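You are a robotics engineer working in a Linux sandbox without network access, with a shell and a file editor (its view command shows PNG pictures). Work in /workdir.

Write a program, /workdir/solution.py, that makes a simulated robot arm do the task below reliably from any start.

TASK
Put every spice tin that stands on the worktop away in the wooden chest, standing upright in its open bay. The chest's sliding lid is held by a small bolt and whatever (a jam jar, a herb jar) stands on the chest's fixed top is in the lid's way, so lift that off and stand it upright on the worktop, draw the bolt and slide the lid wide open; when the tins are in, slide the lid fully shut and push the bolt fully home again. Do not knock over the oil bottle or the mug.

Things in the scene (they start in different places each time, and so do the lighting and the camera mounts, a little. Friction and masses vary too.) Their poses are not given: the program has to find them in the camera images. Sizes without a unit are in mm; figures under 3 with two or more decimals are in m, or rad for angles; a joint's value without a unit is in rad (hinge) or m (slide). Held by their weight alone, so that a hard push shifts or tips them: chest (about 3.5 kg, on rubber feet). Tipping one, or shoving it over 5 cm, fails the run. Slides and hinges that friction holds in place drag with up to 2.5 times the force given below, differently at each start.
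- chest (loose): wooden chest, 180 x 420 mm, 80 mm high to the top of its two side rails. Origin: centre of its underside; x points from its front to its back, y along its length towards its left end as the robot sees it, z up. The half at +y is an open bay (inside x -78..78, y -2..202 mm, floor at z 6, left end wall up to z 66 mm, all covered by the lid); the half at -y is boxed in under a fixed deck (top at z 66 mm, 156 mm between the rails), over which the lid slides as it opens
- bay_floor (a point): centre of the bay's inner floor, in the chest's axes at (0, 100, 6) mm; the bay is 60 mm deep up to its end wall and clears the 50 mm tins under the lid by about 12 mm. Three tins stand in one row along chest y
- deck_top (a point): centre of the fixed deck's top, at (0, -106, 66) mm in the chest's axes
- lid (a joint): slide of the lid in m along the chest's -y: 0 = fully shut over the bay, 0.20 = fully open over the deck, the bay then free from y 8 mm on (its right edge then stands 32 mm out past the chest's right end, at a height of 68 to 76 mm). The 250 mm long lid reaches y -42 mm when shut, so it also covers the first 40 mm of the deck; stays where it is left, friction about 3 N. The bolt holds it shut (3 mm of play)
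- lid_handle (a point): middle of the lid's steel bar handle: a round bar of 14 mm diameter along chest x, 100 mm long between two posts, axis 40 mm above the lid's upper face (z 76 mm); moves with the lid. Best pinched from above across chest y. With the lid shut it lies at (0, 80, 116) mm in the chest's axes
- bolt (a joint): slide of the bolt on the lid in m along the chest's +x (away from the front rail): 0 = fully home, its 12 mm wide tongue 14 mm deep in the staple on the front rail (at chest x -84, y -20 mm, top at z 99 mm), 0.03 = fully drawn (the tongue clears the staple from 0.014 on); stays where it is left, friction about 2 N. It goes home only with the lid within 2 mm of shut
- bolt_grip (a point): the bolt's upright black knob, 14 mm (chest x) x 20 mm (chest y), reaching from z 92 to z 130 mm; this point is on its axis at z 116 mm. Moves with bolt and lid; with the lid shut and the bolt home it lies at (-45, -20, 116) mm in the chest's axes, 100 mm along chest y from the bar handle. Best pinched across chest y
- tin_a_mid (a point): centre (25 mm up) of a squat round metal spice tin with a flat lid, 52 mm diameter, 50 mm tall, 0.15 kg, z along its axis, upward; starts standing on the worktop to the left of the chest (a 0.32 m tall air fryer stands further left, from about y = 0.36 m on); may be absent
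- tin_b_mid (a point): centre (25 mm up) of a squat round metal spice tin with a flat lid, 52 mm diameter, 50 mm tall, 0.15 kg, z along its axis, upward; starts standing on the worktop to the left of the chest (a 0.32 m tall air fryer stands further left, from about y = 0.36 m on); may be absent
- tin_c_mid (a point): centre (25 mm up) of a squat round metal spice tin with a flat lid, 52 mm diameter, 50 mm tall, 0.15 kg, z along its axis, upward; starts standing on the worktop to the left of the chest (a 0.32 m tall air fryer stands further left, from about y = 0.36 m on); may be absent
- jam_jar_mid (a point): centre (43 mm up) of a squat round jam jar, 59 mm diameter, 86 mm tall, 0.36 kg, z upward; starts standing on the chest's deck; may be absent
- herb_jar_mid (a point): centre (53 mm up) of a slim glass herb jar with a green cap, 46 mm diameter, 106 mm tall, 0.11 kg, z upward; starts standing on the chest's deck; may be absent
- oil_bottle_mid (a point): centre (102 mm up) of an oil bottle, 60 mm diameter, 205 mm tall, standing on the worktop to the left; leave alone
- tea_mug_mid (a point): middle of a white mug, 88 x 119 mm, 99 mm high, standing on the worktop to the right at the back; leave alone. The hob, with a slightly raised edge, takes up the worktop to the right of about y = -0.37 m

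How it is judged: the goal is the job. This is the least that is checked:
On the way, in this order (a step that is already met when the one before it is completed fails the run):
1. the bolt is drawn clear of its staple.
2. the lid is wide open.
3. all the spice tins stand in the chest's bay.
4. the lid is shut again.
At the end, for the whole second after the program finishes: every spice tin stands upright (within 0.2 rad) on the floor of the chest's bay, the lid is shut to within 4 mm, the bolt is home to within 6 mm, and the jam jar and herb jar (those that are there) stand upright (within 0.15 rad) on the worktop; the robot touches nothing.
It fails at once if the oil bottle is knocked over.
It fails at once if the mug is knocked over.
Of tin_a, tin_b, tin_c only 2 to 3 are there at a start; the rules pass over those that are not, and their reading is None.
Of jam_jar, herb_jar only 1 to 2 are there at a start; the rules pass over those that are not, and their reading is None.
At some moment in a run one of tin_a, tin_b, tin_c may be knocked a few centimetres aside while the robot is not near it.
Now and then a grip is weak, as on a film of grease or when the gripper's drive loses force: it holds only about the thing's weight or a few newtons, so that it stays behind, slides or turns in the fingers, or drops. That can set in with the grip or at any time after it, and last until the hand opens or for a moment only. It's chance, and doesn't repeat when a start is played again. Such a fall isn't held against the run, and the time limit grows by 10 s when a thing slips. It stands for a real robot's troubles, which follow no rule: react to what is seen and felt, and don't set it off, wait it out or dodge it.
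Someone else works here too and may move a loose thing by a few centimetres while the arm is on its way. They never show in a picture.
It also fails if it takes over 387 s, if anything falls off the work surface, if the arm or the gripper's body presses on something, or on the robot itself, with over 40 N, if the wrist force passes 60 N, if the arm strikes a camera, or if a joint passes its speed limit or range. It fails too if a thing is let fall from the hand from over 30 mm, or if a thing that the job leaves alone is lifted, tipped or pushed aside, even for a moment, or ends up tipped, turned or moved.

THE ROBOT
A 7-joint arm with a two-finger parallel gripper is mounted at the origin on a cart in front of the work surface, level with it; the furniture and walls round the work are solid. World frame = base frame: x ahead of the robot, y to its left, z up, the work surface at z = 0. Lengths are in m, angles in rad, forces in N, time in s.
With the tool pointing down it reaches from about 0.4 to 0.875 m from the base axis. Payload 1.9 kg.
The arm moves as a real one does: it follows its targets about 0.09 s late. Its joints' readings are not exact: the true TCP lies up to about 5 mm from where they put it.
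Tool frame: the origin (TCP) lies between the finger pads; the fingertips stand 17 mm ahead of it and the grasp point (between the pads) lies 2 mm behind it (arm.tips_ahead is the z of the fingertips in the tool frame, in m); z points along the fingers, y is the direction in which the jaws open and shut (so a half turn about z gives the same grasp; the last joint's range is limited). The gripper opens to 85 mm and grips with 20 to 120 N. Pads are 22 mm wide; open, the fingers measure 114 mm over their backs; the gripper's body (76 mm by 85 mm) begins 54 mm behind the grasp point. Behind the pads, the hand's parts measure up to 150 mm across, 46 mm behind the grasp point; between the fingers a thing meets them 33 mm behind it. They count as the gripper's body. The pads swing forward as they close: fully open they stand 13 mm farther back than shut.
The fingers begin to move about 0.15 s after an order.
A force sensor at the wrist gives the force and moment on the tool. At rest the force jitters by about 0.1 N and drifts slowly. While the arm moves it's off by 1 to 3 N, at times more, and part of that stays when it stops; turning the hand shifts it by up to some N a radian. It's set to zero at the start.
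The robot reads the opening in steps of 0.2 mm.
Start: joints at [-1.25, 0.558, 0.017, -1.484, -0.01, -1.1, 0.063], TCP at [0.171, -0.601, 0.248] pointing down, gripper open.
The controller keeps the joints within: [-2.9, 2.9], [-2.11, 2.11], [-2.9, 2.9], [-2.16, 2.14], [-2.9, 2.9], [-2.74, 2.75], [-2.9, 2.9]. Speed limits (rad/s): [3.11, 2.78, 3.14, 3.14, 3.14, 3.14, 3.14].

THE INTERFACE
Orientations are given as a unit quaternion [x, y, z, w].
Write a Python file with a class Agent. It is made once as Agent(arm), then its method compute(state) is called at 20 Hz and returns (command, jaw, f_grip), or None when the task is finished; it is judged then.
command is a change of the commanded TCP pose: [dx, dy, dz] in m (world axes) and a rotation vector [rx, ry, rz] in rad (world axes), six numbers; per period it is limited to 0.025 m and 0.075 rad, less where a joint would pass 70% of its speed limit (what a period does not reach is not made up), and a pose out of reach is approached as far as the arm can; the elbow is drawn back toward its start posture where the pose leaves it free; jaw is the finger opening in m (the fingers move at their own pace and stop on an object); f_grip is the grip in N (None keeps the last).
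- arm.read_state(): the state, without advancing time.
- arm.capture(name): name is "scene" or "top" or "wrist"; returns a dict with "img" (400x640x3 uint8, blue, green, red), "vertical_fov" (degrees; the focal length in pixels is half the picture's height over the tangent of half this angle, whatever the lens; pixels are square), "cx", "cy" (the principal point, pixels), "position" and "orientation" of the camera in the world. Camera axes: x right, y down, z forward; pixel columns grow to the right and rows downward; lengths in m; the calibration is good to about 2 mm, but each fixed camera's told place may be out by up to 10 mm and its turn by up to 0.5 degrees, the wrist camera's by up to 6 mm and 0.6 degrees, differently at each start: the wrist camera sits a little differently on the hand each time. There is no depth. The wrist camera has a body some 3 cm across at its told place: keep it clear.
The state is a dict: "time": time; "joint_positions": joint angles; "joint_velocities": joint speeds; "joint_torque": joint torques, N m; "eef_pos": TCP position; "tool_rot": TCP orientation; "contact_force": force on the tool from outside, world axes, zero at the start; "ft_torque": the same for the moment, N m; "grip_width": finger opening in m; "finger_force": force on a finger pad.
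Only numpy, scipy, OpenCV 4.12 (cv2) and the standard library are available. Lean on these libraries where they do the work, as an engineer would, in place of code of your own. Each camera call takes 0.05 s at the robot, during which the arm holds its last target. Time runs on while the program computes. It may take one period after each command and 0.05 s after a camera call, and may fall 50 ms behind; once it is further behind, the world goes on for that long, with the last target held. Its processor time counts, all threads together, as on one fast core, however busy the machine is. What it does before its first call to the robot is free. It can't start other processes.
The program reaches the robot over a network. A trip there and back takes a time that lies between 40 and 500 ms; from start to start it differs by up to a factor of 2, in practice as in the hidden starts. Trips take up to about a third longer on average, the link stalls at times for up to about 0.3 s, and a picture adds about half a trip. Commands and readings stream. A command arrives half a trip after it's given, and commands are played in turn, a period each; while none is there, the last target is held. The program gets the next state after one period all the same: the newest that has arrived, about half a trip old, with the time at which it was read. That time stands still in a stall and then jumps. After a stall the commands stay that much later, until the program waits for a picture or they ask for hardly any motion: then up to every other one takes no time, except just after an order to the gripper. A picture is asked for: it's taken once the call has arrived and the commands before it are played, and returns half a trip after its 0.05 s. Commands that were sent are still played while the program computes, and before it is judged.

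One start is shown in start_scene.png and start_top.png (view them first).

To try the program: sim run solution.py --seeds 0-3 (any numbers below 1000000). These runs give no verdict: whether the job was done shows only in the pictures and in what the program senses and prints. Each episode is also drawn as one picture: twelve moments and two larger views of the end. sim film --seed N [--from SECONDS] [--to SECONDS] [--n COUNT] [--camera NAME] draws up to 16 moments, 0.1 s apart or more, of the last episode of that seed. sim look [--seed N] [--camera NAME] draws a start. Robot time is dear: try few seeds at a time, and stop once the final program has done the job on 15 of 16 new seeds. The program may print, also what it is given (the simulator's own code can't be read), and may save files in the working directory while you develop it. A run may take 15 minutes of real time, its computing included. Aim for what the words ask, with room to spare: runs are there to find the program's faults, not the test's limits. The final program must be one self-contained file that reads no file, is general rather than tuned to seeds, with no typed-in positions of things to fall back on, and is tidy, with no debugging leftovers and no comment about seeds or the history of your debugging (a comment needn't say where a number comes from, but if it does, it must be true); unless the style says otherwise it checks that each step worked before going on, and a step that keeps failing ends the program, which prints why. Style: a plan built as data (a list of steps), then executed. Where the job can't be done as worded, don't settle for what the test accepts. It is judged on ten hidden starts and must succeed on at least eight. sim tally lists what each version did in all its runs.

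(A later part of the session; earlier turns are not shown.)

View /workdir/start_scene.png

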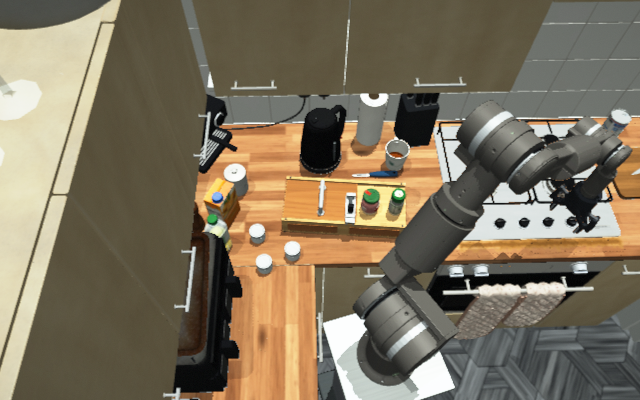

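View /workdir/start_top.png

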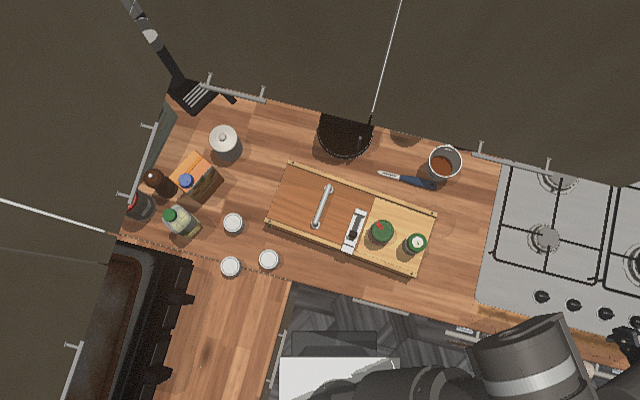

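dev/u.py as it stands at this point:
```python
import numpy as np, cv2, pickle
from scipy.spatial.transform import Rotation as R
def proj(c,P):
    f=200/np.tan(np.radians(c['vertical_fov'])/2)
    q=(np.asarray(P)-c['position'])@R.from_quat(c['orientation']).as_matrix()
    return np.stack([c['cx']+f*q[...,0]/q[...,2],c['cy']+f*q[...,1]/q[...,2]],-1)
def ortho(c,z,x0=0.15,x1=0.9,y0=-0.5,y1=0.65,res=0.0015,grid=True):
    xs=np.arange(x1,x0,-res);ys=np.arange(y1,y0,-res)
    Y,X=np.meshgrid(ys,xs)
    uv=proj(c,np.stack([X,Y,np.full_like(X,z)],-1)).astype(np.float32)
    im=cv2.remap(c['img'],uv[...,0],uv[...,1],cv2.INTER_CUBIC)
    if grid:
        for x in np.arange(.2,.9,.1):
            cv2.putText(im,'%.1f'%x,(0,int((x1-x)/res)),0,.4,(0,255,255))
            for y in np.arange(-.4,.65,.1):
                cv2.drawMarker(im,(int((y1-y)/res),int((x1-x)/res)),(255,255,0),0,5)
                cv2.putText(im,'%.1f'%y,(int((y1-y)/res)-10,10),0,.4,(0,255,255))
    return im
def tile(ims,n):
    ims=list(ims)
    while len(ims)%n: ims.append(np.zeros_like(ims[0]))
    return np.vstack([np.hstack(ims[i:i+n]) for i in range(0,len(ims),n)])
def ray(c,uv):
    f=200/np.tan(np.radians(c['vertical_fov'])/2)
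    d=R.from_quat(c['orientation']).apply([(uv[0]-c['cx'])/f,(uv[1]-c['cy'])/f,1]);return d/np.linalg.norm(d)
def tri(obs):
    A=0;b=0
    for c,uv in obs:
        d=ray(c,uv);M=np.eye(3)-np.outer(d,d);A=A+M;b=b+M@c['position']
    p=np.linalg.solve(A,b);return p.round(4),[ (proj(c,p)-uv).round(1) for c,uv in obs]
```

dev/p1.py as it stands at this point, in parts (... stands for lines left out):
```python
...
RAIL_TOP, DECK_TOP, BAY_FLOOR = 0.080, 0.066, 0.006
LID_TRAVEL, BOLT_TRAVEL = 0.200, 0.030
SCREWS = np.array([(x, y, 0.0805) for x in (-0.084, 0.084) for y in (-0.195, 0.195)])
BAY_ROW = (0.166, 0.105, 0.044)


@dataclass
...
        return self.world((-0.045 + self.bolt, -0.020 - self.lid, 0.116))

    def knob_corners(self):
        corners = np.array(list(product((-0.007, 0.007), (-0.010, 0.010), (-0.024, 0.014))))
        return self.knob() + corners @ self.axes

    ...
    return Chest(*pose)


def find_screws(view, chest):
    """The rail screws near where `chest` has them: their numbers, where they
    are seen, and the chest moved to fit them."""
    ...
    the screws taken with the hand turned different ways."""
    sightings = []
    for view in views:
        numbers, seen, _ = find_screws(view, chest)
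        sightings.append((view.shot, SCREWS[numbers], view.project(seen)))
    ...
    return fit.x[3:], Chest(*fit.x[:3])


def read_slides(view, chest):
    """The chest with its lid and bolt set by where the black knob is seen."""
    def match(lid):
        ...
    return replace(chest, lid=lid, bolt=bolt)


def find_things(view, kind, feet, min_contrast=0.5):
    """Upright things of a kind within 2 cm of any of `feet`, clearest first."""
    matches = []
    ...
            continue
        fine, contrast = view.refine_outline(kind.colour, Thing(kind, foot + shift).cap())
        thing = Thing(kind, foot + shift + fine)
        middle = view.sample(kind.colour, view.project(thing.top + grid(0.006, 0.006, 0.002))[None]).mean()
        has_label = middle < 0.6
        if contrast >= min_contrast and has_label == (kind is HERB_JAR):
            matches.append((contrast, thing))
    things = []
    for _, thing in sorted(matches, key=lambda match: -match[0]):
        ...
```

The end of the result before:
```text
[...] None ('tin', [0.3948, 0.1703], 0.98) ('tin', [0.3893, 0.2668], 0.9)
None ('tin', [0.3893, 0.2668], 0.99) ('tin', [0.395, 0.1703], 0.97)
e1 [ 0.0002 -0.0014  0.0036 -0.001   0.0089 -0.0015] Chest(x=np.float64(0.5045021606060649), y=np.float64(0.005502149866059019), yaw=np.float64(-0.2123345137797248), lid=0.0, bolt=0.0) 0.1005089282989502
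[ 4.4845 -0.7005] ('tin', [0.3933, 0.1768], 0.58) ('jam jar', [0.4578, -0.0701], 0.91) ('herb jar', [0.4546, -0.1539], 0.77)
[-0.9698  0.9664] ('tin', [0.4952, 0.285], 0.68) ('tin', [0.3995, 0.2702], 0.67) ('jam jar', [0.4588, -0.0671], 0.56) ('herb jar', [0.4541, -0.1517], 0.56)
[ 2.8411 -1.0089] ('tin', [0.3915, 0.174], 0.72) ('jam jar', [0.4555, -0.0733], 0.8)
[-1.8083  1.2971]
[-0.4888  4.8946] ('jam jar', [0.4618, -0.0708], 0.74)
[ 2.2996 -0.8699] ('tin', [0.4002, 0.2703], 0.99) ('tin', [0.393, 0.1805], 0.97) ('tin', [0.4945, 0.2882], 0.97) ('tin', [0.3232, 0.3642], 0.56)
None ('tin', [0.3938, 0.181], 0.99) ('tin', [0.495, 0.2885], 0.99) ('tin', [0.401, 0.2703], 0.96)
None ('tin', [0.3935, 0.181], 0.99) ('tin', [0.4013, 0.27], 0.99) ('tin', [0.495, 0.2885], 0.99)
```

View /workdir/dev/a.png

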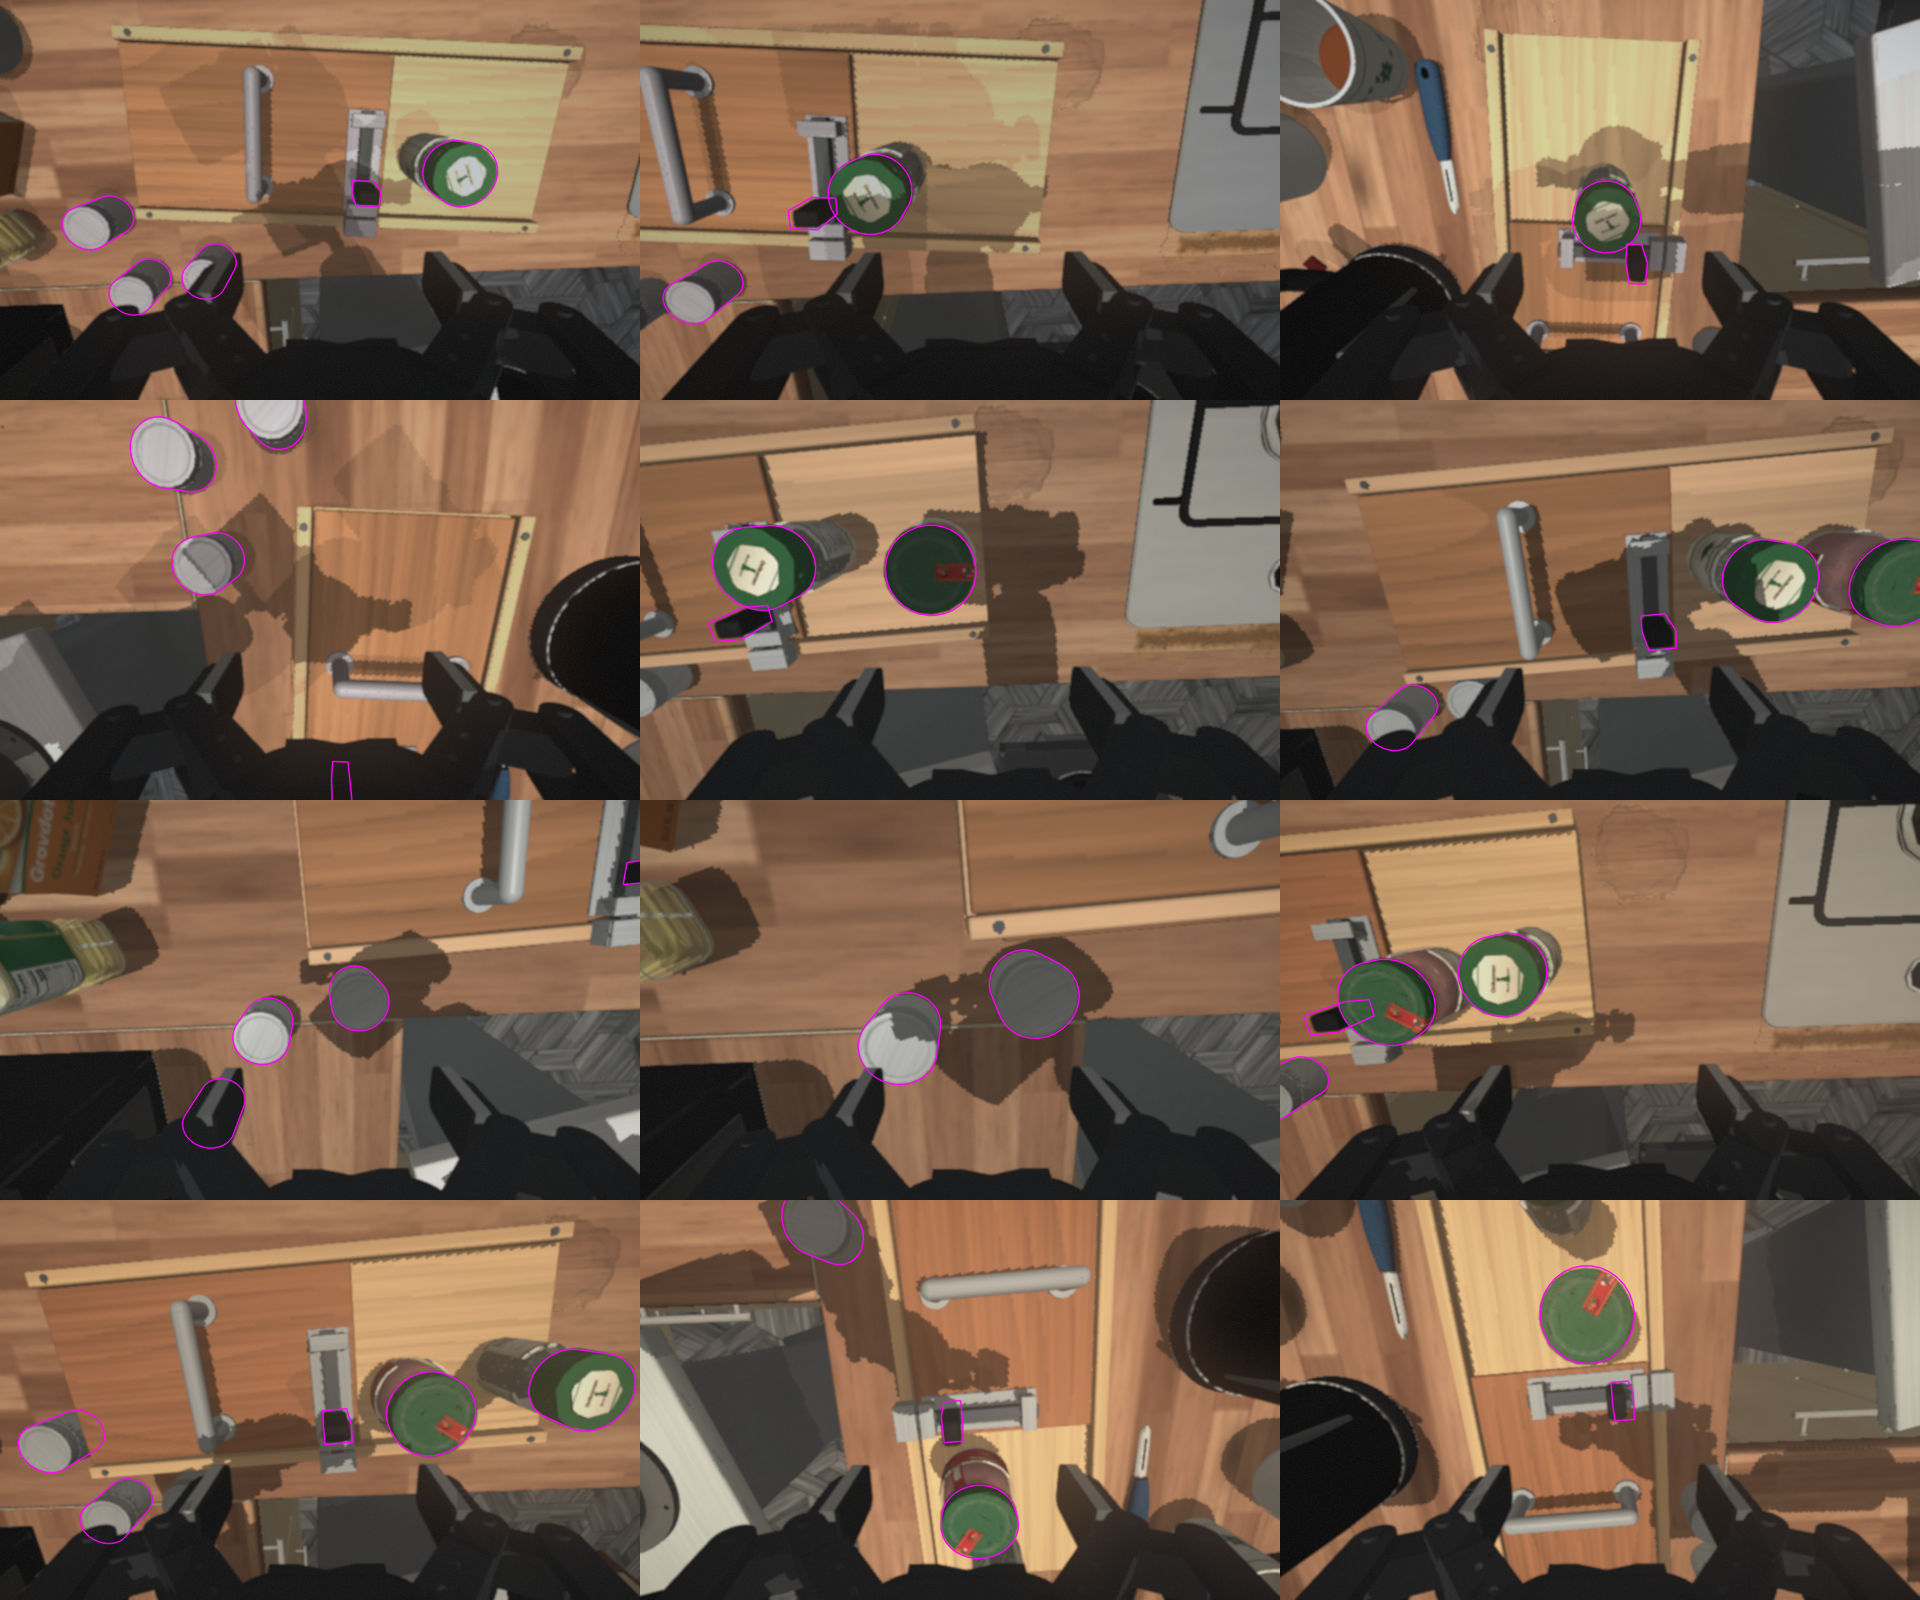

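```bash
cd /workdir/dev; python3 - <<'E'
s=open('p1.py').read()
s=s.replace("(-0.024, 0.014))))","(-0.022, 0.012))))").replace("BAY_ROW = (0.166, 0.105, 0.044)\n","")
s=s.replace('''        if contrast >= min_contrast and has_label == (kind is HERB_JAR):
''','''        is_finger = kind is TIN and np.mean(view.sample(darkness, top) > 0.5) > 0.2
        if contrast >= min_contrast and has_label == (kind is HERB_JAR) and not is_finger:
''').replace('''        middle = view.sample(kind.colour, view.project(thing.top + grid(0.006, 0.006, 0.002))[None]).mean()
        has_label = middle < 0.6
''','''        top = view.project(thing.top + grid(0.008, 0.008, 0.002))[None]
        has_label = view.sample(kind.colour, top).mean() < 0.6
''').replace("min_contrast=0.5)","min_contrast=0.55)")
open('p1.py','w').write(s)
E
cat > p2.py <<'E'

def free_worktop(view, centre):
    """Points of the worktop about `centre`, and how far the bare wood reaches round each."""
    step = 0.004
    grey, points = view.plan_view(greyness, centre, 0.3, step)
    bare = ndimage.median_filter(grey, 3) < 0.5
    room = ndimage.distance_transform_edt(np.pad(bare, 1), step)[1:-1, 1:-1]
    return points.reshape(-1, 3), room.ravel()


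# ------------------------------------------------------------ room for the arm
# The hand points down, turned by `yaw` and leaning by `tilt` about the line
# between its pads. Such a lean leaves the pads flat against an upright thing.

FULL_OPENING = 0.085
TCP_TO_WRIST = 0.305
SHOULDER = np.array([0, 0, 0.301])
MIN_WRIST_RANGE = 0.445     # from the shoulder, with the elbow fully bent
# Upright planes (normal, offset) before the handles of the back wall units
# and before the left wall units and the air fryer.
WALLS = (((0.965, -0.26, 0), 0.593), ((0.26, 0.965, 0), 0.473))
FRYER_Y = 0.365


def tool_rotation(yaw, tilt):
    yaw, tilt = np.broadcast_arrays(yaw, tilt)
    return Rotation.from_euler("ZYX", np.stack([yaw, tilt, np.full(yaw.shape, np.pi)], -1))


def hand_surface(opening):
    """Points on the fingers, the gripper's body and the camera, in the tool frame."""
    half = opening / 2
    sections = [(0.011, half, 0.013), (0.011, half + 0.012, 0.013), (0.011, half + 0.015, -0.008),
                (0.014, half + 0.019, -0.025), (0.015, half / 2 + 0.048, -0.037),
                (0.018, half / 4 + 0.064, -0.048), (0.018, half / 4 + 0.064, -0.080),
                (0.038, 0.043, -0.056), (0.038, 0.020, -0.056), (0.038, 0.043, -0.090)]
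    points = [(x * i, y * j, z) for x, y, z in sections for i in (-1, 0, 1) for j in (-1, 1)]
    return np.array(points + list(product((0.052, 0.094), (-0.027, 0.015), (-0.104, -0.146))))


def wrist_room(pos, rotations):
    """The wrist housing's distance from the walls, and how much nearer the
    shoulder the wrist could come. The housing sticks out to the arm's left."""
    wrist = pos - rotations.apply(UP * TCP_TO_WRIST)
    bearing = np.arctan2(wrist[..., 1], wrist[..., 0]) + 0.07
    bulge = wrist + 0.1 * np.stack([-np.sin(bearing), np.cos(bearing), 0 * bearing], -1)
    gaps = [offset - ball @ normal - 0.055 for normal, offset in WALLS for ball in (wrist, bulge)]
    return np.min(gaps, axis=0), np.linalg.norm(wrist - SHOULDER, axis=-1) - MIN_WRIST_RANGE


def choose_attitude(hand, pos, opening, obstacles, tilts):
    """The yaw and tilt that leave the arm most room at `pos`, and that room."""
    turns = np.arctan2(pos[1], pos[0]) + np.linspace(-2.4, 2.4, 49)
    yaw, tilt = (a.ravel() for a in np.meshgrid(turns, tilts))
    rotations = tool_rotation(yaw, tilt)
    points = pos + hand_surface(opening) @ rotations.as_matrix().transpose(0, 2, 1)
    walls, reach = wrist_room(pos, rotations)
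    gaps = [walls, reach + 0.012, FRYER_Y + 0.01 - points[..., 1].max(1)]
    gaps += [obstacle.gap(points).min(1) for obstacle in obstacles]
    for share in (0.25, 0.5, 0.75):
        on_the_way = tool_rotation(hand.yaw + share * (yaw - hand.yaw), hand.tilt + share * (tilt - hand.tilt))
        gaps.append(wrist_room(hand.pos + share * (pos - hand.pos), on_the_way)[0])
    crowding = (np.maximum(1 - np.array(gaps) / 0.02, 0) ** 2).sum(0)
    best = np.argmin(crowding + 1.5 * tilt ** 2 + 0.02 * abs(yaw - hand.yaw))
    return yaw[best], tilt[best], np.min(gaps, axis=0)[best]


# -------------------------------------------------------------------- motion

PERIOD = 0.05


class Hand:
    """Moves of the gripper, as generators of arm commands."""

    def __init__(self, state):
        self.state = state
        self.opening, self.grip_force = FULL_OPENING, 20
        self.held_width = None
        self.rest_force = state["contact_force"]
        self.take_measured_pose()
        self.yaw, self.tilt, _ = self.rotation.as_euler("ZYX")

    def take_measured_pose(self):
        """Count further moves from where the arm is, which cancels its sag."""
        self.pos = np.array(self.state["eef_pos"])
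        self.rotation = Rotation.from_quat(self.state["tool_rot"])

    @property
    def force(self):
        return self.state["contact_force"] - self.rest_force

    def command(self, pos, yaw, tilt):
        rotation = tool_rotation(yaw, tilt)
        change = np.r_[pos - self.pos, (rotation * self.rotation.inv()).as_rotvec()]
        self.pos, self.yaw, self.tilt, self.rotation = pos, yaw, tilt, rotation
        return change

    def check_hold(self):
        if self.held_width and self.state["grip_width"] < self.held_width - 0.008:
            raise StepError("it slipped out of the fingers")

    def wait_until(self, condition, hold, timeout):
        """Stand still until a condition has held for a while by the robot's clock."""
        start = since = self.state["time"]
        while self.state["time"] - since < hold and self.state["time"] - start < timeout:
            before = self.state["time"]
            yield np.zeros(6)
            if not condition() or self.state["time"] - before > 3 * PERIOD:
                since = self.state["time"]

    def settle(self):
        yield from self.wait_until(lambda: np.linalg.norm(self.state["eef_pos"] - self.pos) < 0.003
                                   and np.abs(self.state["joint_velocities"]).max() < 0.03, 0.2, 2.0)

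    def rest(self):
        """Come to rest in free air and zero the pose and the force there."""
        yield from self.settle()
        self.take_measured_pose()
        self.rest_force = self.state["contact_force"]

    def move(self, pos, yaw=None, tilt=None, speed=0.18, max_force=25):
        start = np.r_[self.pos, self.yaw, self.tilt]
        change = np.r_[pos, self.yaw if yaw is None else yaw, self.tilt if tilt is None else tilt] - start
        duration = 0.25 + max(np.linalg.norm(change[:3]) / speed, abs(change[3]) / 0.8, abs(change[4]) / 0.35)
        for phase in np.linspace(0, np.pi, int(duration / PERIOD) + 1)[1:]:
            self.check_hold()
            if np.linalg.norm(self.force) > max_force:
                yield from self.move(self.state["eef_pos"], speed=0.3, max_force=np.inf)
                raise StepError("the hand met something on its way")
            pose = start + change * (1 - np.cos(phase)) / 2
            yield self.command(pose[:3], *pose[3:])

    def rise(self, height, **limits):
        if self.pos[2] < height - 0.003:
            yield from self.move(np.r_[self.pos[:2], height], **limits)

    def feel(self, direction, length, force):
        """Creep on until something pushes back; returns whether it did. The
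        target never leads the arm by much, so late readings cannot pile up force."""
        lead = 0.002
        start, measured_start, sent = self.pos, self.state["eef_pos"], 0.0
        deadline = self.state["time"] + 2 + length / 0.002
        while self.state["time"] < deadline:
            self.check_hold()
            moved = (self.state["eef_pos"] - measured_start) @ direction
            if -self.force @ direction > force:
                yield self.command(start + direction * min(sent, moved + 0.0003), self.yaw, self.tilt)
                return True
            if moved >= length:
                break
            sent = min(sent + 0.0003, moved + lead)
            yield self.command(start + direction * sent, self.yaw, self.tilt)
        return False

    def grip(self, width, force):
        """Close on something of about this width."""
        self.opening, self.grip_force = 0.0, force
        yield from self.wait_until(lambda: self.state["grip_width"] < width + 0.004, 0.4, 2.5)
        if abs(self.state["grip_width"] - width) > 0.007:
            raise StepError(f"the fingers closed to {self.state['grip_width']:.3f} m, not {width:.3f} m")
        self.held_width = self.state["grip_width"]

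    def release(self, opening):
        self.opening, self.held_width = opening, None
        yield from self.wait_until(lambda: abs(self.state["grip_width"] - opening) < 0.003, 0.15, 2.5)


# ----------------------------------------------------------------------- job

Step = namedtuple("Step", "name action check")
ATTEMPTS = 4
JARS = (JAM_JAR, HERB_JAR)

# Where the hand looks from: the TCP in the chest's axes, and its yaw to the chest.
CALIBRATION_LOOKOUTS = (((-0.02, -0.13, 0.23), -1.5), ((-0.025, 0.0, 0.26), 0.0), ((-0.01, 0.15, 0.17), 1.5))
DECK_LOOKOUT = ((-0.055, -0.17, 0.28), 0.0)
BAY_LOOKOUT = ((-0.085, 0.145, 0.30), 0.9)


class Job:
    """What is known about the scene, the plan, and the steps' actions and checks."""

    def __init__(self, arm, hand):
        self.arm, self.hand = arm, hand
        self.mount = np.zeros(6)
        self.chest = None
        self.worktop = None
        self.tins, self.jars = [], []

    def plan(self):
        right_to_left = sorted(self.jars, key=lambda jar: self.chest.local(jar.foot)[1])
        return [
            *(Step(f"stand the {jar.kind.name} on the worktop",
                   partial(self.clear_jar, jar.kind), partial(self.jar_is_clear, jar.kind))
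              for jar in right_to_left),
            Step("draw the bolt", partial(self.slide_bolt, BOLT_TRAVEL), partial(self.bolt_is_at, BOLT_TRAVEL)),
            Step("open the lid", partial(self.slide_lid, LID_TRAVEL), partial(self.lid_is_at, LID_TRAVEL)),
            *(Step(f"put tin {count} in the bay", self.stow_tin, partial(self.bay_holds, count))
              for count in range(1, len(self.tins) + 1)),
            Step("shut the lid", partial(self.slide_lid, 0.0), partial(self.lid_is_at, 0.0)),
            Step("push the bolt home", partial(self.slide_bolt, 0.0), partial(self.bolt_is_at, 0.0)),
        ]

    def run(self):
        survey = [Step("survey the worktop", self.survey, self.survey_is_complete)]
        if (yield from self.execute(survey)) and (yield from self.execute(self.plan())):
            print("the job is done")
        yield from self.hand.settle()

    def execute(self, steps):
        for step in steps:
            for _ in range(ATTEMPTS):
                yield from self.attempt(step.name, step.action)
                if (yield from self.attempt(step.name, step.check)):
                    break
                print(f"{step.name}: not achieved yet")
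            else:
                print(f"stopping: could not {step.name} in {ATTEMPTS} attempts")
                return False
        return True

    def attempt(self, name, part):
        """Run a step's action or check; on trouble say what it was, let go and back off."""
        try:
            return (yield from part())
        except StepError as error:
            print(f"{name}: {error}")
        yield from self.back_off()
        return False

    def back_off(self):
        hand = self.hand
        yield from hand.settle()
        if hand.opening == 0:
            yield from hand.release(min(max(hand.held_width or 0, hand.state["grip_width"]) + 0.015, FULL_OPENING))
        yield from hand.rise(self.safe_height(), speed=0.08, max_force=np.inf)
        yield from hand.rest()

    # Getting about and looking

    def safe_height(self):
        return max([0.13] + [thing.top[2] for thing in self.tins + self.jars]) + 0.04

    def travel(self, pos, yaw, tilt=0.0):
        """Take the empty hand over everything to a pose and rest there."""
        hand, height = self.hand, self.safe_height()
        yield from hand.rise(height)
        yield from hand.move(np.r_[pos[:2], max(pos[2], height)], yaw, tilt)
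        if pos[2] < height:
            yield from hand.move(pos)
        yield from hand.rest()

    def look(self):
        return View(self.arm.capture("wrist"), self.mount)

    def look_from(self, place, turn):
        """Look from a place in the chest's axes, following the chest if it has moved."""
        self.hand.opening = FULL_OPENING
        yield from self.travel(self.chest.world(place), self.chest.yaw + turn)
        view = self.look()
        self.follow_chest(view)
        return view

    def follow_chest(self, view):
        numbers, seen, moved = find_screws(view, self.chest)
        if distance(moved.world(SCREWS[numbers]), self.chest.world(SCREWS[numbers])).max() > 0.002:
            self.chest = moved

    def look_at_deck(self):
        self.update_jars((yield from self.look_from(*DECK_LOOKOUT)))

    def look_at_bay(self):
        self.update_tins((yield from self.look_from(*BAY_LOOKOUT)))

    def look_at_slides(self):
        place = (-0.04, -0.02 - 0.85 * self.chest.lid, 0.24)
        view = yield from self.look_from(place, 0.0)
        self.chest = read_slides(view, self.chest)

    def update_jars(self, view):
        chest = self.chest
        deck = chest.world((0, -0.12, DECK_TOP) + grid(0.06, 0.09, 0.03))
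        beside = chest.world((-0.03, -0.27, 0) + grid(0.15, 0.12, 0.03))
        self.jars = []
        for kind in JARS:
            found = [jar for jar in find_things(view, kind, deck) if chest.covers(jar.foot)]
            found += [jar for jar in find_things(view, kind, beside) if not chest.covers(jar.foot)]
            if found:
                self.jars.append(max(found, key=lambda jar: view.refine_outline(kind.colour, jar.cap())[1]))

    def update_tins(self, view):
        chest = self.chest
        bay = chest.world((0, 0.1, BAY_FLOOR) + grid(0.06, 0.09, 0.03))
        beside = chest.world((-0.12, 0.2, 0) + grid(0.21, 0.21, 0.03))
        self.tins = [tin for tin in find_things(view, TIN, beside)
                     if not chest.covers(tin.foot) and tin.foot[1] < FRYER_Y]
        if chest.lid > LID_TRAVEL / 2:
            self.tins += [tin for tin in find_things(view, TIN, bay) if chest.covers(tin.foot)]

    def survey(self):
        overview = View(self.arm.capture("top"))
        self.chest = rough = find_chest(overview)
        self.update_jars(overview)
        self.update_tins(overview)
        views = []
        for lookout in CALIBRATION_LOOKOUTS:
            views.append((yield from self.look_from(*lookout)))
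        self.mount, self.chest = calibrate(views, self.chest)
        points, room = free_worktop(overview, rough.world((0, -0.3, 0)))
        top_camera_error = np.clip(self.chest.world((0, 0, 0)) - rough.world((0, 0, 0)), -0.02, 0.02)
        self.worktop = points + top_camera_error, room

    def survey_is_complete(self):
        yield from self.hand.settle()
        return self.worktop is not None and self.tins and self.jars

    # Tins and jars

    def others(self, thing):
        return [other for other in self.tins + self.jars if other is not thing]

    def pick(self, thing):
        """Hover just over a thing until it is seen where expected, then grip it."""
        hand, kind = self.hand, thing.kind
        opening = 2 * kind.radius + 0.02
        for tries in range(3):
            yaw, tilt, room = choose_attitude(hand, thing.grip_point, opening, [self.chest, *self.others(thing)],
                                              np.linspace(-0.4, 0.4, 17))
            if room < -0.004:
                raise StepError(f"there is no room to grip the {kind.name}")
            yield from (hand.move if tries else self.travel)(thing.top + UP * 0.045, yaw, tilt)
            yield from hand.rest()
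            found = find_things(self.look(), kind, thing.foot + grid(0.04, 0.04, 0.04), 0.45)
            if not found:
                raise StepError(f"the {kind.name} is no longer there")
            expected = thing.foot
            thing.foot = min((seen.foot for seen in found), key=partial(distance, expected))
            if distance(thing.foot, expected) < 0.005:
                break
        else:
            raise StepError(f"the {kind.name} keeps moving")
        hand.opening = opening
        yield from hand.move(thing.top + UP * 0.025)
        yield from hand.move(thing.grip_point, speed=0.04, max_force=12)
        yield from hand.rest()
        yield from hand.grip(2 * kind.radius, kind.grip_force)

    def choose_spot(self, thing, spots):
        """The first of the spots with room for the hand, else the roomiest; and the yaw for it."""
        options = []
        for spot in spots:
            yaw, _, room = choose_attitude(self.hand, Thing(thing.kind, spot).grip_point, 2 * thing.kind.radius + 0.012,
                                           [self.chest, *self.others(thing)], [self.hand.tilt])
            options.append((room, spot, yaw))
            if room > 0.004:
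                break
        return max(options, key=lambda option: option[0])[1:]

    def transfer(self, thing, spots):
        """Carry a thing to one of the spots, set it down by touch and let go."""
        hand, kind = self.hand, thing.kind
        if not len(spots):
            raise StepError(f"there is no free place for the {kind.name}")
        yield from self.pick(thing)
        hang = hand.pos - thing.foot
        spot, yaw = self.choose_spot(thing, spots)
        way = np.linspace(thing.foot, spot, 20)
        passed = [other.top[2] for other in self.others(thing)
                  if distance(way, other.foot).min() < kind.radius + other.kind.radius + 0.015]
        height = max([RAIL_TOP] + passed) + 0.02 + hang[2]
        yield from hand.rise(height, speed=0.1)
        yield from hand.move(np.r_[spot[:2], height], yaw, speed=0.14)
        yield from hand.rest()
        hand.check_hold()
        slides = np.outer(np.arange(0, -0.03, -0.001), UP)
        slid, _ = self.look().match_outline(kind.colour, Thing(kind, hand.pos - hang).cap(), slides, 0.001)
        yield from hand.move(spot + UP * (hang[2] + 0.005) - slid, speed=0.07, max_force=12)
        yield from hand.settle()
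        if not (yield from hand.feel(-UP, 0.015 - slid[2], 4.0)):
            raise StepError(f"nothing was felt under the {kind.name}")
        yield from hand.release(2 * kind.radius + 0.014)
        thing.foot = spot
        yield from hand.rise(self.safe_height(), speed=0.12)

    def lid_path_gap(self, feet, kind):
        """How far jars standing at `feet` keep clear of the chest and its opened lid."""
        outside = np.abs(self.chest.local(feet)[..., :2] - (0, -0.016)) - (0.090, 0.226)
        return np.linalg.norm(np.maximum(outside, 0), axis=-1) - kind.radius

    def clear_jar(self, kind):
        yield from self.look_at_deck()
        jar = next((jar for jar in self.jars if jar.kind is kind), None)
        if jar is None:
            raise StepError(f"the {kind.name} is not seen standing anywhere")
        spots, bare = self.worktop
        walls, reach = wrist_room(spots + UP * (kind.height - kind.grip_depth), tool_rotation(0, 0))
        room = np.min([bare - kind.radius, self.lid_path_gap(spots, kind), walls, reach + 0.025,
                       *(other.gap(spots) - kind.radius for other in self.others(jar))], axis=0)
        # Roomy first, then far from the worktop's front edge.
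        order = np.argsort(-np.minimum(room, 0.028) - 0.05 * spots[:, 0])
        yield from self.transfer(jar, spots[order[room[order] > 0.008]][:200:8])

    def jar_is_clear(self, kind):
        yield from self.look_at_deck()
        return any(jar.kind is kind and self.lid_path_gap(jar.foot, kind) > 0.004 for jar in self.jars)

    def stow_tin(self):
        yield from self.look_at_bay()
        outside = [tin for tin in self.tins if not self.chest.covers(tin.foot)]
        if not outside:
            raise StepError("no tin is seen standing on the worktop")
        # The tin nearest the left wall needs most lean, for which the empty bay has most room.
        tin = max(outside, key=lambda tin: tin.foot @ WALLS[1][0])
        # Fill the bay's middle row from its left end.
        spots = self.chest.world([(x, y, BAY_FLOOR) for x in (0, -0.02, 0.02, -0.04, 0.04)
                                  for y in np.arange(0.168, 0.039, -0.004)])
        for other in self.others(tin):
            spots = spots[other.gap(spots) > TIN.radius + 0.006]
        yield from self.transfer(tin, spots)

    def bay_holds(self, count):
        yield from self.look_at_bay()
        return sum(self.chest.covers(tin.foot) for tin in self.tins) >= count

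    # Bolt and lid

    def slide(self, point, width, stroke, stop_force):
        """Pinch a part across the chest's length and slide it up to its stop."""
        hand, direction = self.hand, stroke / np.linalg.norm(stroke)
        hand.opening = width + 0.03
        yield from self.travel(point + UP * 0.055, self.chest.yaw)
        yield from hand.move(point, speed=0.05, max_force=12)
        yield from hand.rest()
        yield from hand.grip(width, 25)
        if np.linalg.norm(stroke) > 0.004:
            yield from hand.move(hand.pos + stroke - direction * 0.004, speed=np.linalg.norm(stroke) / 3, max_force=30)
            yield from hand.settle()
        yield from hand.feel(direction, 0.009, stop_force)
        yield from hand.release(width + 0.03)
        yield from hand.rise(self.safe_height())

    def slide_bolt(self, goal):
        yield from self.look_at_slides()
        yield from self.slide(self.chest.knob() + UP * 0.006, 0.020, self.chest.axes[0] * (goal - self.chest.bolt), 9)

    def bolt_is_at(self, goal):
        yield from self.look_at_slides()
        return abs(self.chest.bolt - goal) < 0.003

    def slide_lid(self, goal):
        yield from self.look_at_slides()
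        yield from self.slide(self.chest.handle(), 0.014, self.chest.axes[1] * (self.chest.lid - goal), 13)
        self.chest.lid = goal

    def lid_is_at(self, goal):
        yield from self.look_at_slides()
        return abs(self.chest.lid - goal) < 0.003


class Agent:
    def __init__(self, arm):
        self.hand = Hand(arm.read_state())
        self.commands = Job(arm, self.hand).run()

    def compute(self, state):
        self.hand.state = state
        command = next(self.commands, None)
        return None if command is None else (command, self.hand.opening, self.hand.grip_force)
E
cat > p3.py <<'E'

# ---- development recorder
import pickle, traceback
np.set_printoptions(suppress=True,precision=4,linewidth=170)
REC={'pics':[],'log':[],'ev':[]};NOW=[0]
_print=print
def print(*a):
    _print('%.1f'%NOW[0],*a);ev('PRINT',*a)
def ev(*a): REC['ev'].append('%.1f '%NOW[0]+' '.join(map(str,a)))
def wrapf(n,fmt):
    f=globals()[n]
    def g(*a,**k):
        r=f(*a,**k);ev(n,fmt(r,*a));return r
    globals()[n]=g
cs=lambda c:np.array([c.x,c.y,c.yaw,c.lid,c.bolt])
wrapf('find_screws',lambda r,v,c:(r[0],((r[2].world(SCREWS[r[0]])-c.world(SCREWS[r[0]])).mean(0)[:2]*1e3).round(1),round(float(r[2].yaw-c.yaw),4)))
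wrapf('calibrate',lambda r,*a:(r[0],cs(r[1])))
wrapf('read_slides',lambda r,*a:cs(r))
wrapf('choose_attitude',lambda r,h,p,*a:(np.array(r),p))
def wrapg(C,n,fmt=lambda s,r:r):
    f=getattr(C,n)
    def g(s,*a,**k):
        t=NOW[0];r=yield from f(s,*a,**k);ev(n,'from %.1f'%t,fmt(s,r));return r
    setattr(C,n,g)
wrapg(Hand,'feel',lambda s,r:(r,s.state['eef_pos'],s.force.round(1)))
wrapg(Hand,'grip',lambda s,r:(s.state['grip_width'],s.state['finger_force'],s.force.round(1)))
wrapg(Job,'look_at_deck',lambda s,r:[(j.kind.name,j.foot) for j in s.jars])
wrapg(Job,'look_at_bay',lambda s,r:[s.chest.local(j.foot) for j in s.tins])
class Arm:
    def __init__(s,a): s.a=a;s.read_state=a.read_state
    def capture(s,n):
        c=s.a.capture(n);REC['pics'].append((NOW[0],n,c));return c
_Agent=Agent
class Agent(_Agent):
    def __init__(s,arm): super().__init__(Arm(arm));s.f=None
    def compute(s,st):
        NOW[0]=st['time']
        try: r=super().compute(st)
        except Exception: print(traceback.format_exc());r=None
        REC['log'].append(np.r_[st['time'],st['eef_pos'],s.hand.pos,s.hand.force,st['grip_width'],st['finger_force'],s.hand.opening,st['joint_positions']])
        if REC['pics'] and s.f is None:
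            k=int(REC['pics'][0][2]['position'][0]*1e6);_print('REC',k);s.f=open('/workdir/dev/rec/%d.pkl'%k,'wb')
        if s.f and (r is None or len(REC['log'])>=10):
            pickle.dump(REC,s.f);s.f.flush()
            for v in REC.values(): v.clear()
        return r
E
cat >> u.py <<'E'
def load(seed):
    o={'pics':[],'log':[],'ev':[]};f=open('/workdir/dev/rec/s%s.pkl'%seed,'rb')
    while True:
        try: d=pickle.load(f)
        except Exception: break
        for k in o: o[k]+=d[k]
    o['log']=np.array(o['log']);return o
def pics(seed,t0=0,t1=999,n=4,sc=.75):
    ims=[cv2.putText(cv2.resize(c['img'],None,fx=sc,fy=sc,interpolation=cv2.INTER_AREA),'%.1f'%t,(5,20),0,.6,(0,255,255),2) for t,_,c in load(seed)['pics'] if t0<=t<=t1]
    cv2.imwrite('/workdir/dev/a.png',tile(ims,n))
def trace(seed,t0,t1,k=2):
    L=load(seed)['log']
    for l in L[(L[:,0]>=t0)&(L[:,0]<=t1)][::k]: print('%.2f p %.1f %.1f %.1f lead %.1f %.1f %.1f F %.1f %.1f %.1f w %.1f ff %.1f'%(l[0],*l[1:4]*1e3,*(l[4:7]-l[1:4])*1e3,*l[7:10],l[10]*1e3,l[11]))
def evs(seed,t0=0,t1=999): print('\n'.join(e.replace('array','').replace('np.float64','') for e in load(seed)['ev'] if t0<=float(e.split()[0])<=t1))
E
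mkdir -p rec; cat p1.py p2.py > ../solution.py
cat > go.sh <<'E'
cd /workdir; cat solution.py dev/p3.py > dev/dbg.py; sim run dev/dbg.py --seeds $1 | sed 's/(forces smoothed.*limit)//' | tee dev/last.txt | grep -v -e REC -e printed:
awk '/^seed [0-9]+:/{s=$2;sub(":","",s)} /REC/{print "mv dev/rec/"$2".pkl dev/rec/s"s".pkl"}' dev/last.txt | sh
E
time sh go.sh 1; python3 -c "
from u import *
evs(1);pics(1,n=5,sc=.6)"
```

View /workdir/dev/a.png

```text
seed 1: ran (102.32 s, 2.38 s of it while the program computed)
  peaks : {'wrist_N': 27.07, 'joint_speed': 0.28}; upsets: ['tin_b knocked at 34.6 s']
    29.8 stand the herb jar on the worktop: the hand met something on its way
    35.2 stand the herb jar on the worktop: not achieved yet
    63.4 stand the jam jar on the worktop: the jam jar is no longer there
    68.2 stand the jam jar on the worktop: not achieved yet
    73.6 stand the jam jar on the worktop: the jam jar is no longer there
    78.1 stand the jam jar on the worktop: not achieved yet
    84.0 stand the jam jar on the worktop: the jam jar is no longer there
    89.0 stand the jam jar on the worktop: not achieved yet
    94.9 stand the jam jar on the worktop: the jam jar is no longer there
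    99.7 stand the jam jar on the worktop: not achieved yet
    99.7 stopping: could not stand the jam jar on the worktop in 4 attempts
seed 1 drawn, picture: /workdir/pics/film_12_1.png
1 run
4.9 find_screws (([0, 2]), ([ 13.7, -11.4]), -0.0137)
9.6 find_screws (([0, 1, 2, 3]), ([-8.4,  5.5]), -0.0012)
14.9 find_screws (([1, 3]), ([-4.2, -7.4]), -0.0004)
14.9 find_screws (([0, 2]), ([12.7,  1.9]), 0.0018)
14.9 find_screws (([0, 1, 2, 3]), ([4.2, 7.4]), -0.0001)
14.9 find_screws (([1, 3]), ([0. , 0.1]), 0.0018)
14.9 calibrate (([ 0.0046, -0.0026,  0.0035,  0.0021,  0.0031, -0.0016]), ([ 0.5058,  0.0031, -0.2128,  0.    ,  0.    ]))
20.5 find_screws (([0, 2]), ([-0.5, -1.2]), 0.0001)
20.5 look_at_deck from 15.8 [('jam jar', ([ 0.4581, -0.0719,  0.066 ])), ('herb jar', ([ 0.4538, -0.1556,  0.066 ]))]
20.5 choose_attitude (([-0.8302,  0.    ,  0.0197]), ([ 0.4538, -0.1556,  0.152 ]))
29.2 grip from 28.2 (0.04444699999999999, 40.574011551216245, ([-1.4,  0.8, 20.4]))
29.2 choose_attitude (([-0.786 ,  0.    ,  0.0282]), ([ 0.4262, -0.2829,  0.086 ]))
29.8 PRINT stand the herb jar on the worktop: the hand met something on its way
35.2 find_screws (([0, 2]), ([-0.8, -1.2]), 0.0006)
35.2 look_at_deck from 32.8 [('jam jar', ([ 0.4581, -0.0722,  0.066 ])), ('herb jar', ([ 0.4557, -0.1562,  0.066 ]))]
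35.2 PRINT stand the herb jar on the worktop: not achieved yet
36.5 find_screws (([0, 2]), ([-0.7, -1.3]), 0.0018)
36.5 look_at_deck from 35.2 [('jam jar', ([ 0.4593, -0.0722,  0.066 ])), ('herb jar', ([ 0.4555, -0.1562,  0.066 ]))]
36.5 choose_attitude (([-0.8304,  0.    ,  0.0203]), ([ 0.4555, -0.1562,  0.152 ]))
44.9 grip from 43.9 (0.044278, 40.83291322924197, ([-0.5, -0.9,  5.2]))
44.9 choose_attitude (([-0.786 ,  0.    ,  0.0282]), ([ 0.4262, -0.2829,  0.086 ]))
51.7 feel from 50.1 (True, ([ 0.4262, -0.2828,  0.0848]), ([0.4, 0.3, 4.8]))
56.8 find_screws (([0, 2]), ([-0.8, -1.2]), 0.0004)
56.8 look_at_deck from 53.7 [('jam jar', ([ 0.4581, -0.0719,  0.066 ])), ('herb jar', ([ 0.4274, -0.281 ,  0.    ]))]
57.9 find_screws (([0, 2]), ([-0.8, -1.2]), 0.0007)
57.9 look_at_deck from 56.8 [('jam jar', ([ 0.4583, -0.0719,  0.066 ])), ('herb jar', ([ 0.4277, -0.2811,  0.    ]))]
57.9 choose_attitude (([0.7443, 0.    , 0.0206]), ([ 0.4583, -0.0719,  0.132 ]))
63.4 PRINT stand the jam jar on the worktop: the jam jar is no longer there
68.2 find_screws (([0, 2]), ([-0.5, -0.9]), -0.0027)
68.2 look_at_deck from 64.8 [('jam jar', ([ 0.4582, -0.072 ,  0.066 ])), ('herb jar', ([ 0.4277, -0.2808,  0.    ]))]
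68.2 PRINT stand the jam jar on the worktop: not achieved yet
69.4 find_screws (([0, 2]), ([-0.5, -1.2]), 0.0001)
69.4 look_at_deck from 68.2 [('jam jar', ([ 0.4586, -0.0722,  0.066 ])), ('herb jar', ([ 0.4274, -0.281 ,  0.    ]))]
69.4 choose_attitude (([0.7439, 0.    , 0.0205]), ([ 0.4586, -0.0722,  0.132 ]))
73.6 PRINT stand the jam jar on the worktop: the jam jar is no longer there
78.1 find_screws (([0, 2]), ([-0.8, -1.2]), 0.0008)
78.1 look_at_deck from 74.7 [('jam jar', ([ 0.4583, -0.0719,  0.066 ])), ('herb jar', ([ 0.4274, -0.281 ,  0.    ]))]
78.1 PRINT stand the jam jar on the worktop: not achieved yet
79.4 find_screws (([0, 2]), ([-0.6, -1.2]), 0.0001)
79.4 look_at_deck from 78.1 [('jam jar', ([ 0.4581, -0.0719,  0.066 ])), ('herb jar', ([ 0.4274, -0.281 ,  0.    ]))]
79.4 choose_attitude (([0.7443, 0.    , 0.0208]), ([ 0.4581, -0.0719,  0.132 ]))
84.0 PRINT stand the jam jar on the worktop: the jam jar is no longer there
89.0 find_screws (([0, 2]), ([-0.5, -0.9]), -0.0029)
89.0 look_at_deck from 85.5 [('jam jar', ([ 0.4581, -0.0719,  0.066 ])), ('herb jar', ([ 0.4276, -0.281 ,  0.    ]))]
89.0 PRINT stand the jam jar on the worktop: not achieved yet
90.5 find_screws (([0, 2]), ([-0.5, -1.2]), 0.0001)
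90.5 look_at_deck from 89.0 [('jam jar', ([ 0.4583, -0.0719,  0.066 ])), ('herb jar', ([ 0.4274, -0.2811,  0.    ]))]
90.5 choose_attitude (([0.7443, 0.    , 0.0206]), ([ 0.4583, -0.0719,  0.132 ]))
94.9 PRINT stand the jam jar on the worktop: the jam jar is no longer there
99.7 find_screws (([0, 2]), ([-0.5, -0.9]), -0.0029)
99.7 look_at_deck from 96.3 [('jam jar', ([ 0.4581, -0.0719,  0.066 ])), ('herb jar', ([ 0.4276, -0.281 ,  0.    ]))]
99.7 PRINT stand the jam jar on the worktop: not achieved yet
99.7 PRINT stopping: could not stand the jam jar on the worktop in 4 attempts

real	1m40.914s
user	0m0.048s
sys	0m0.014s
```

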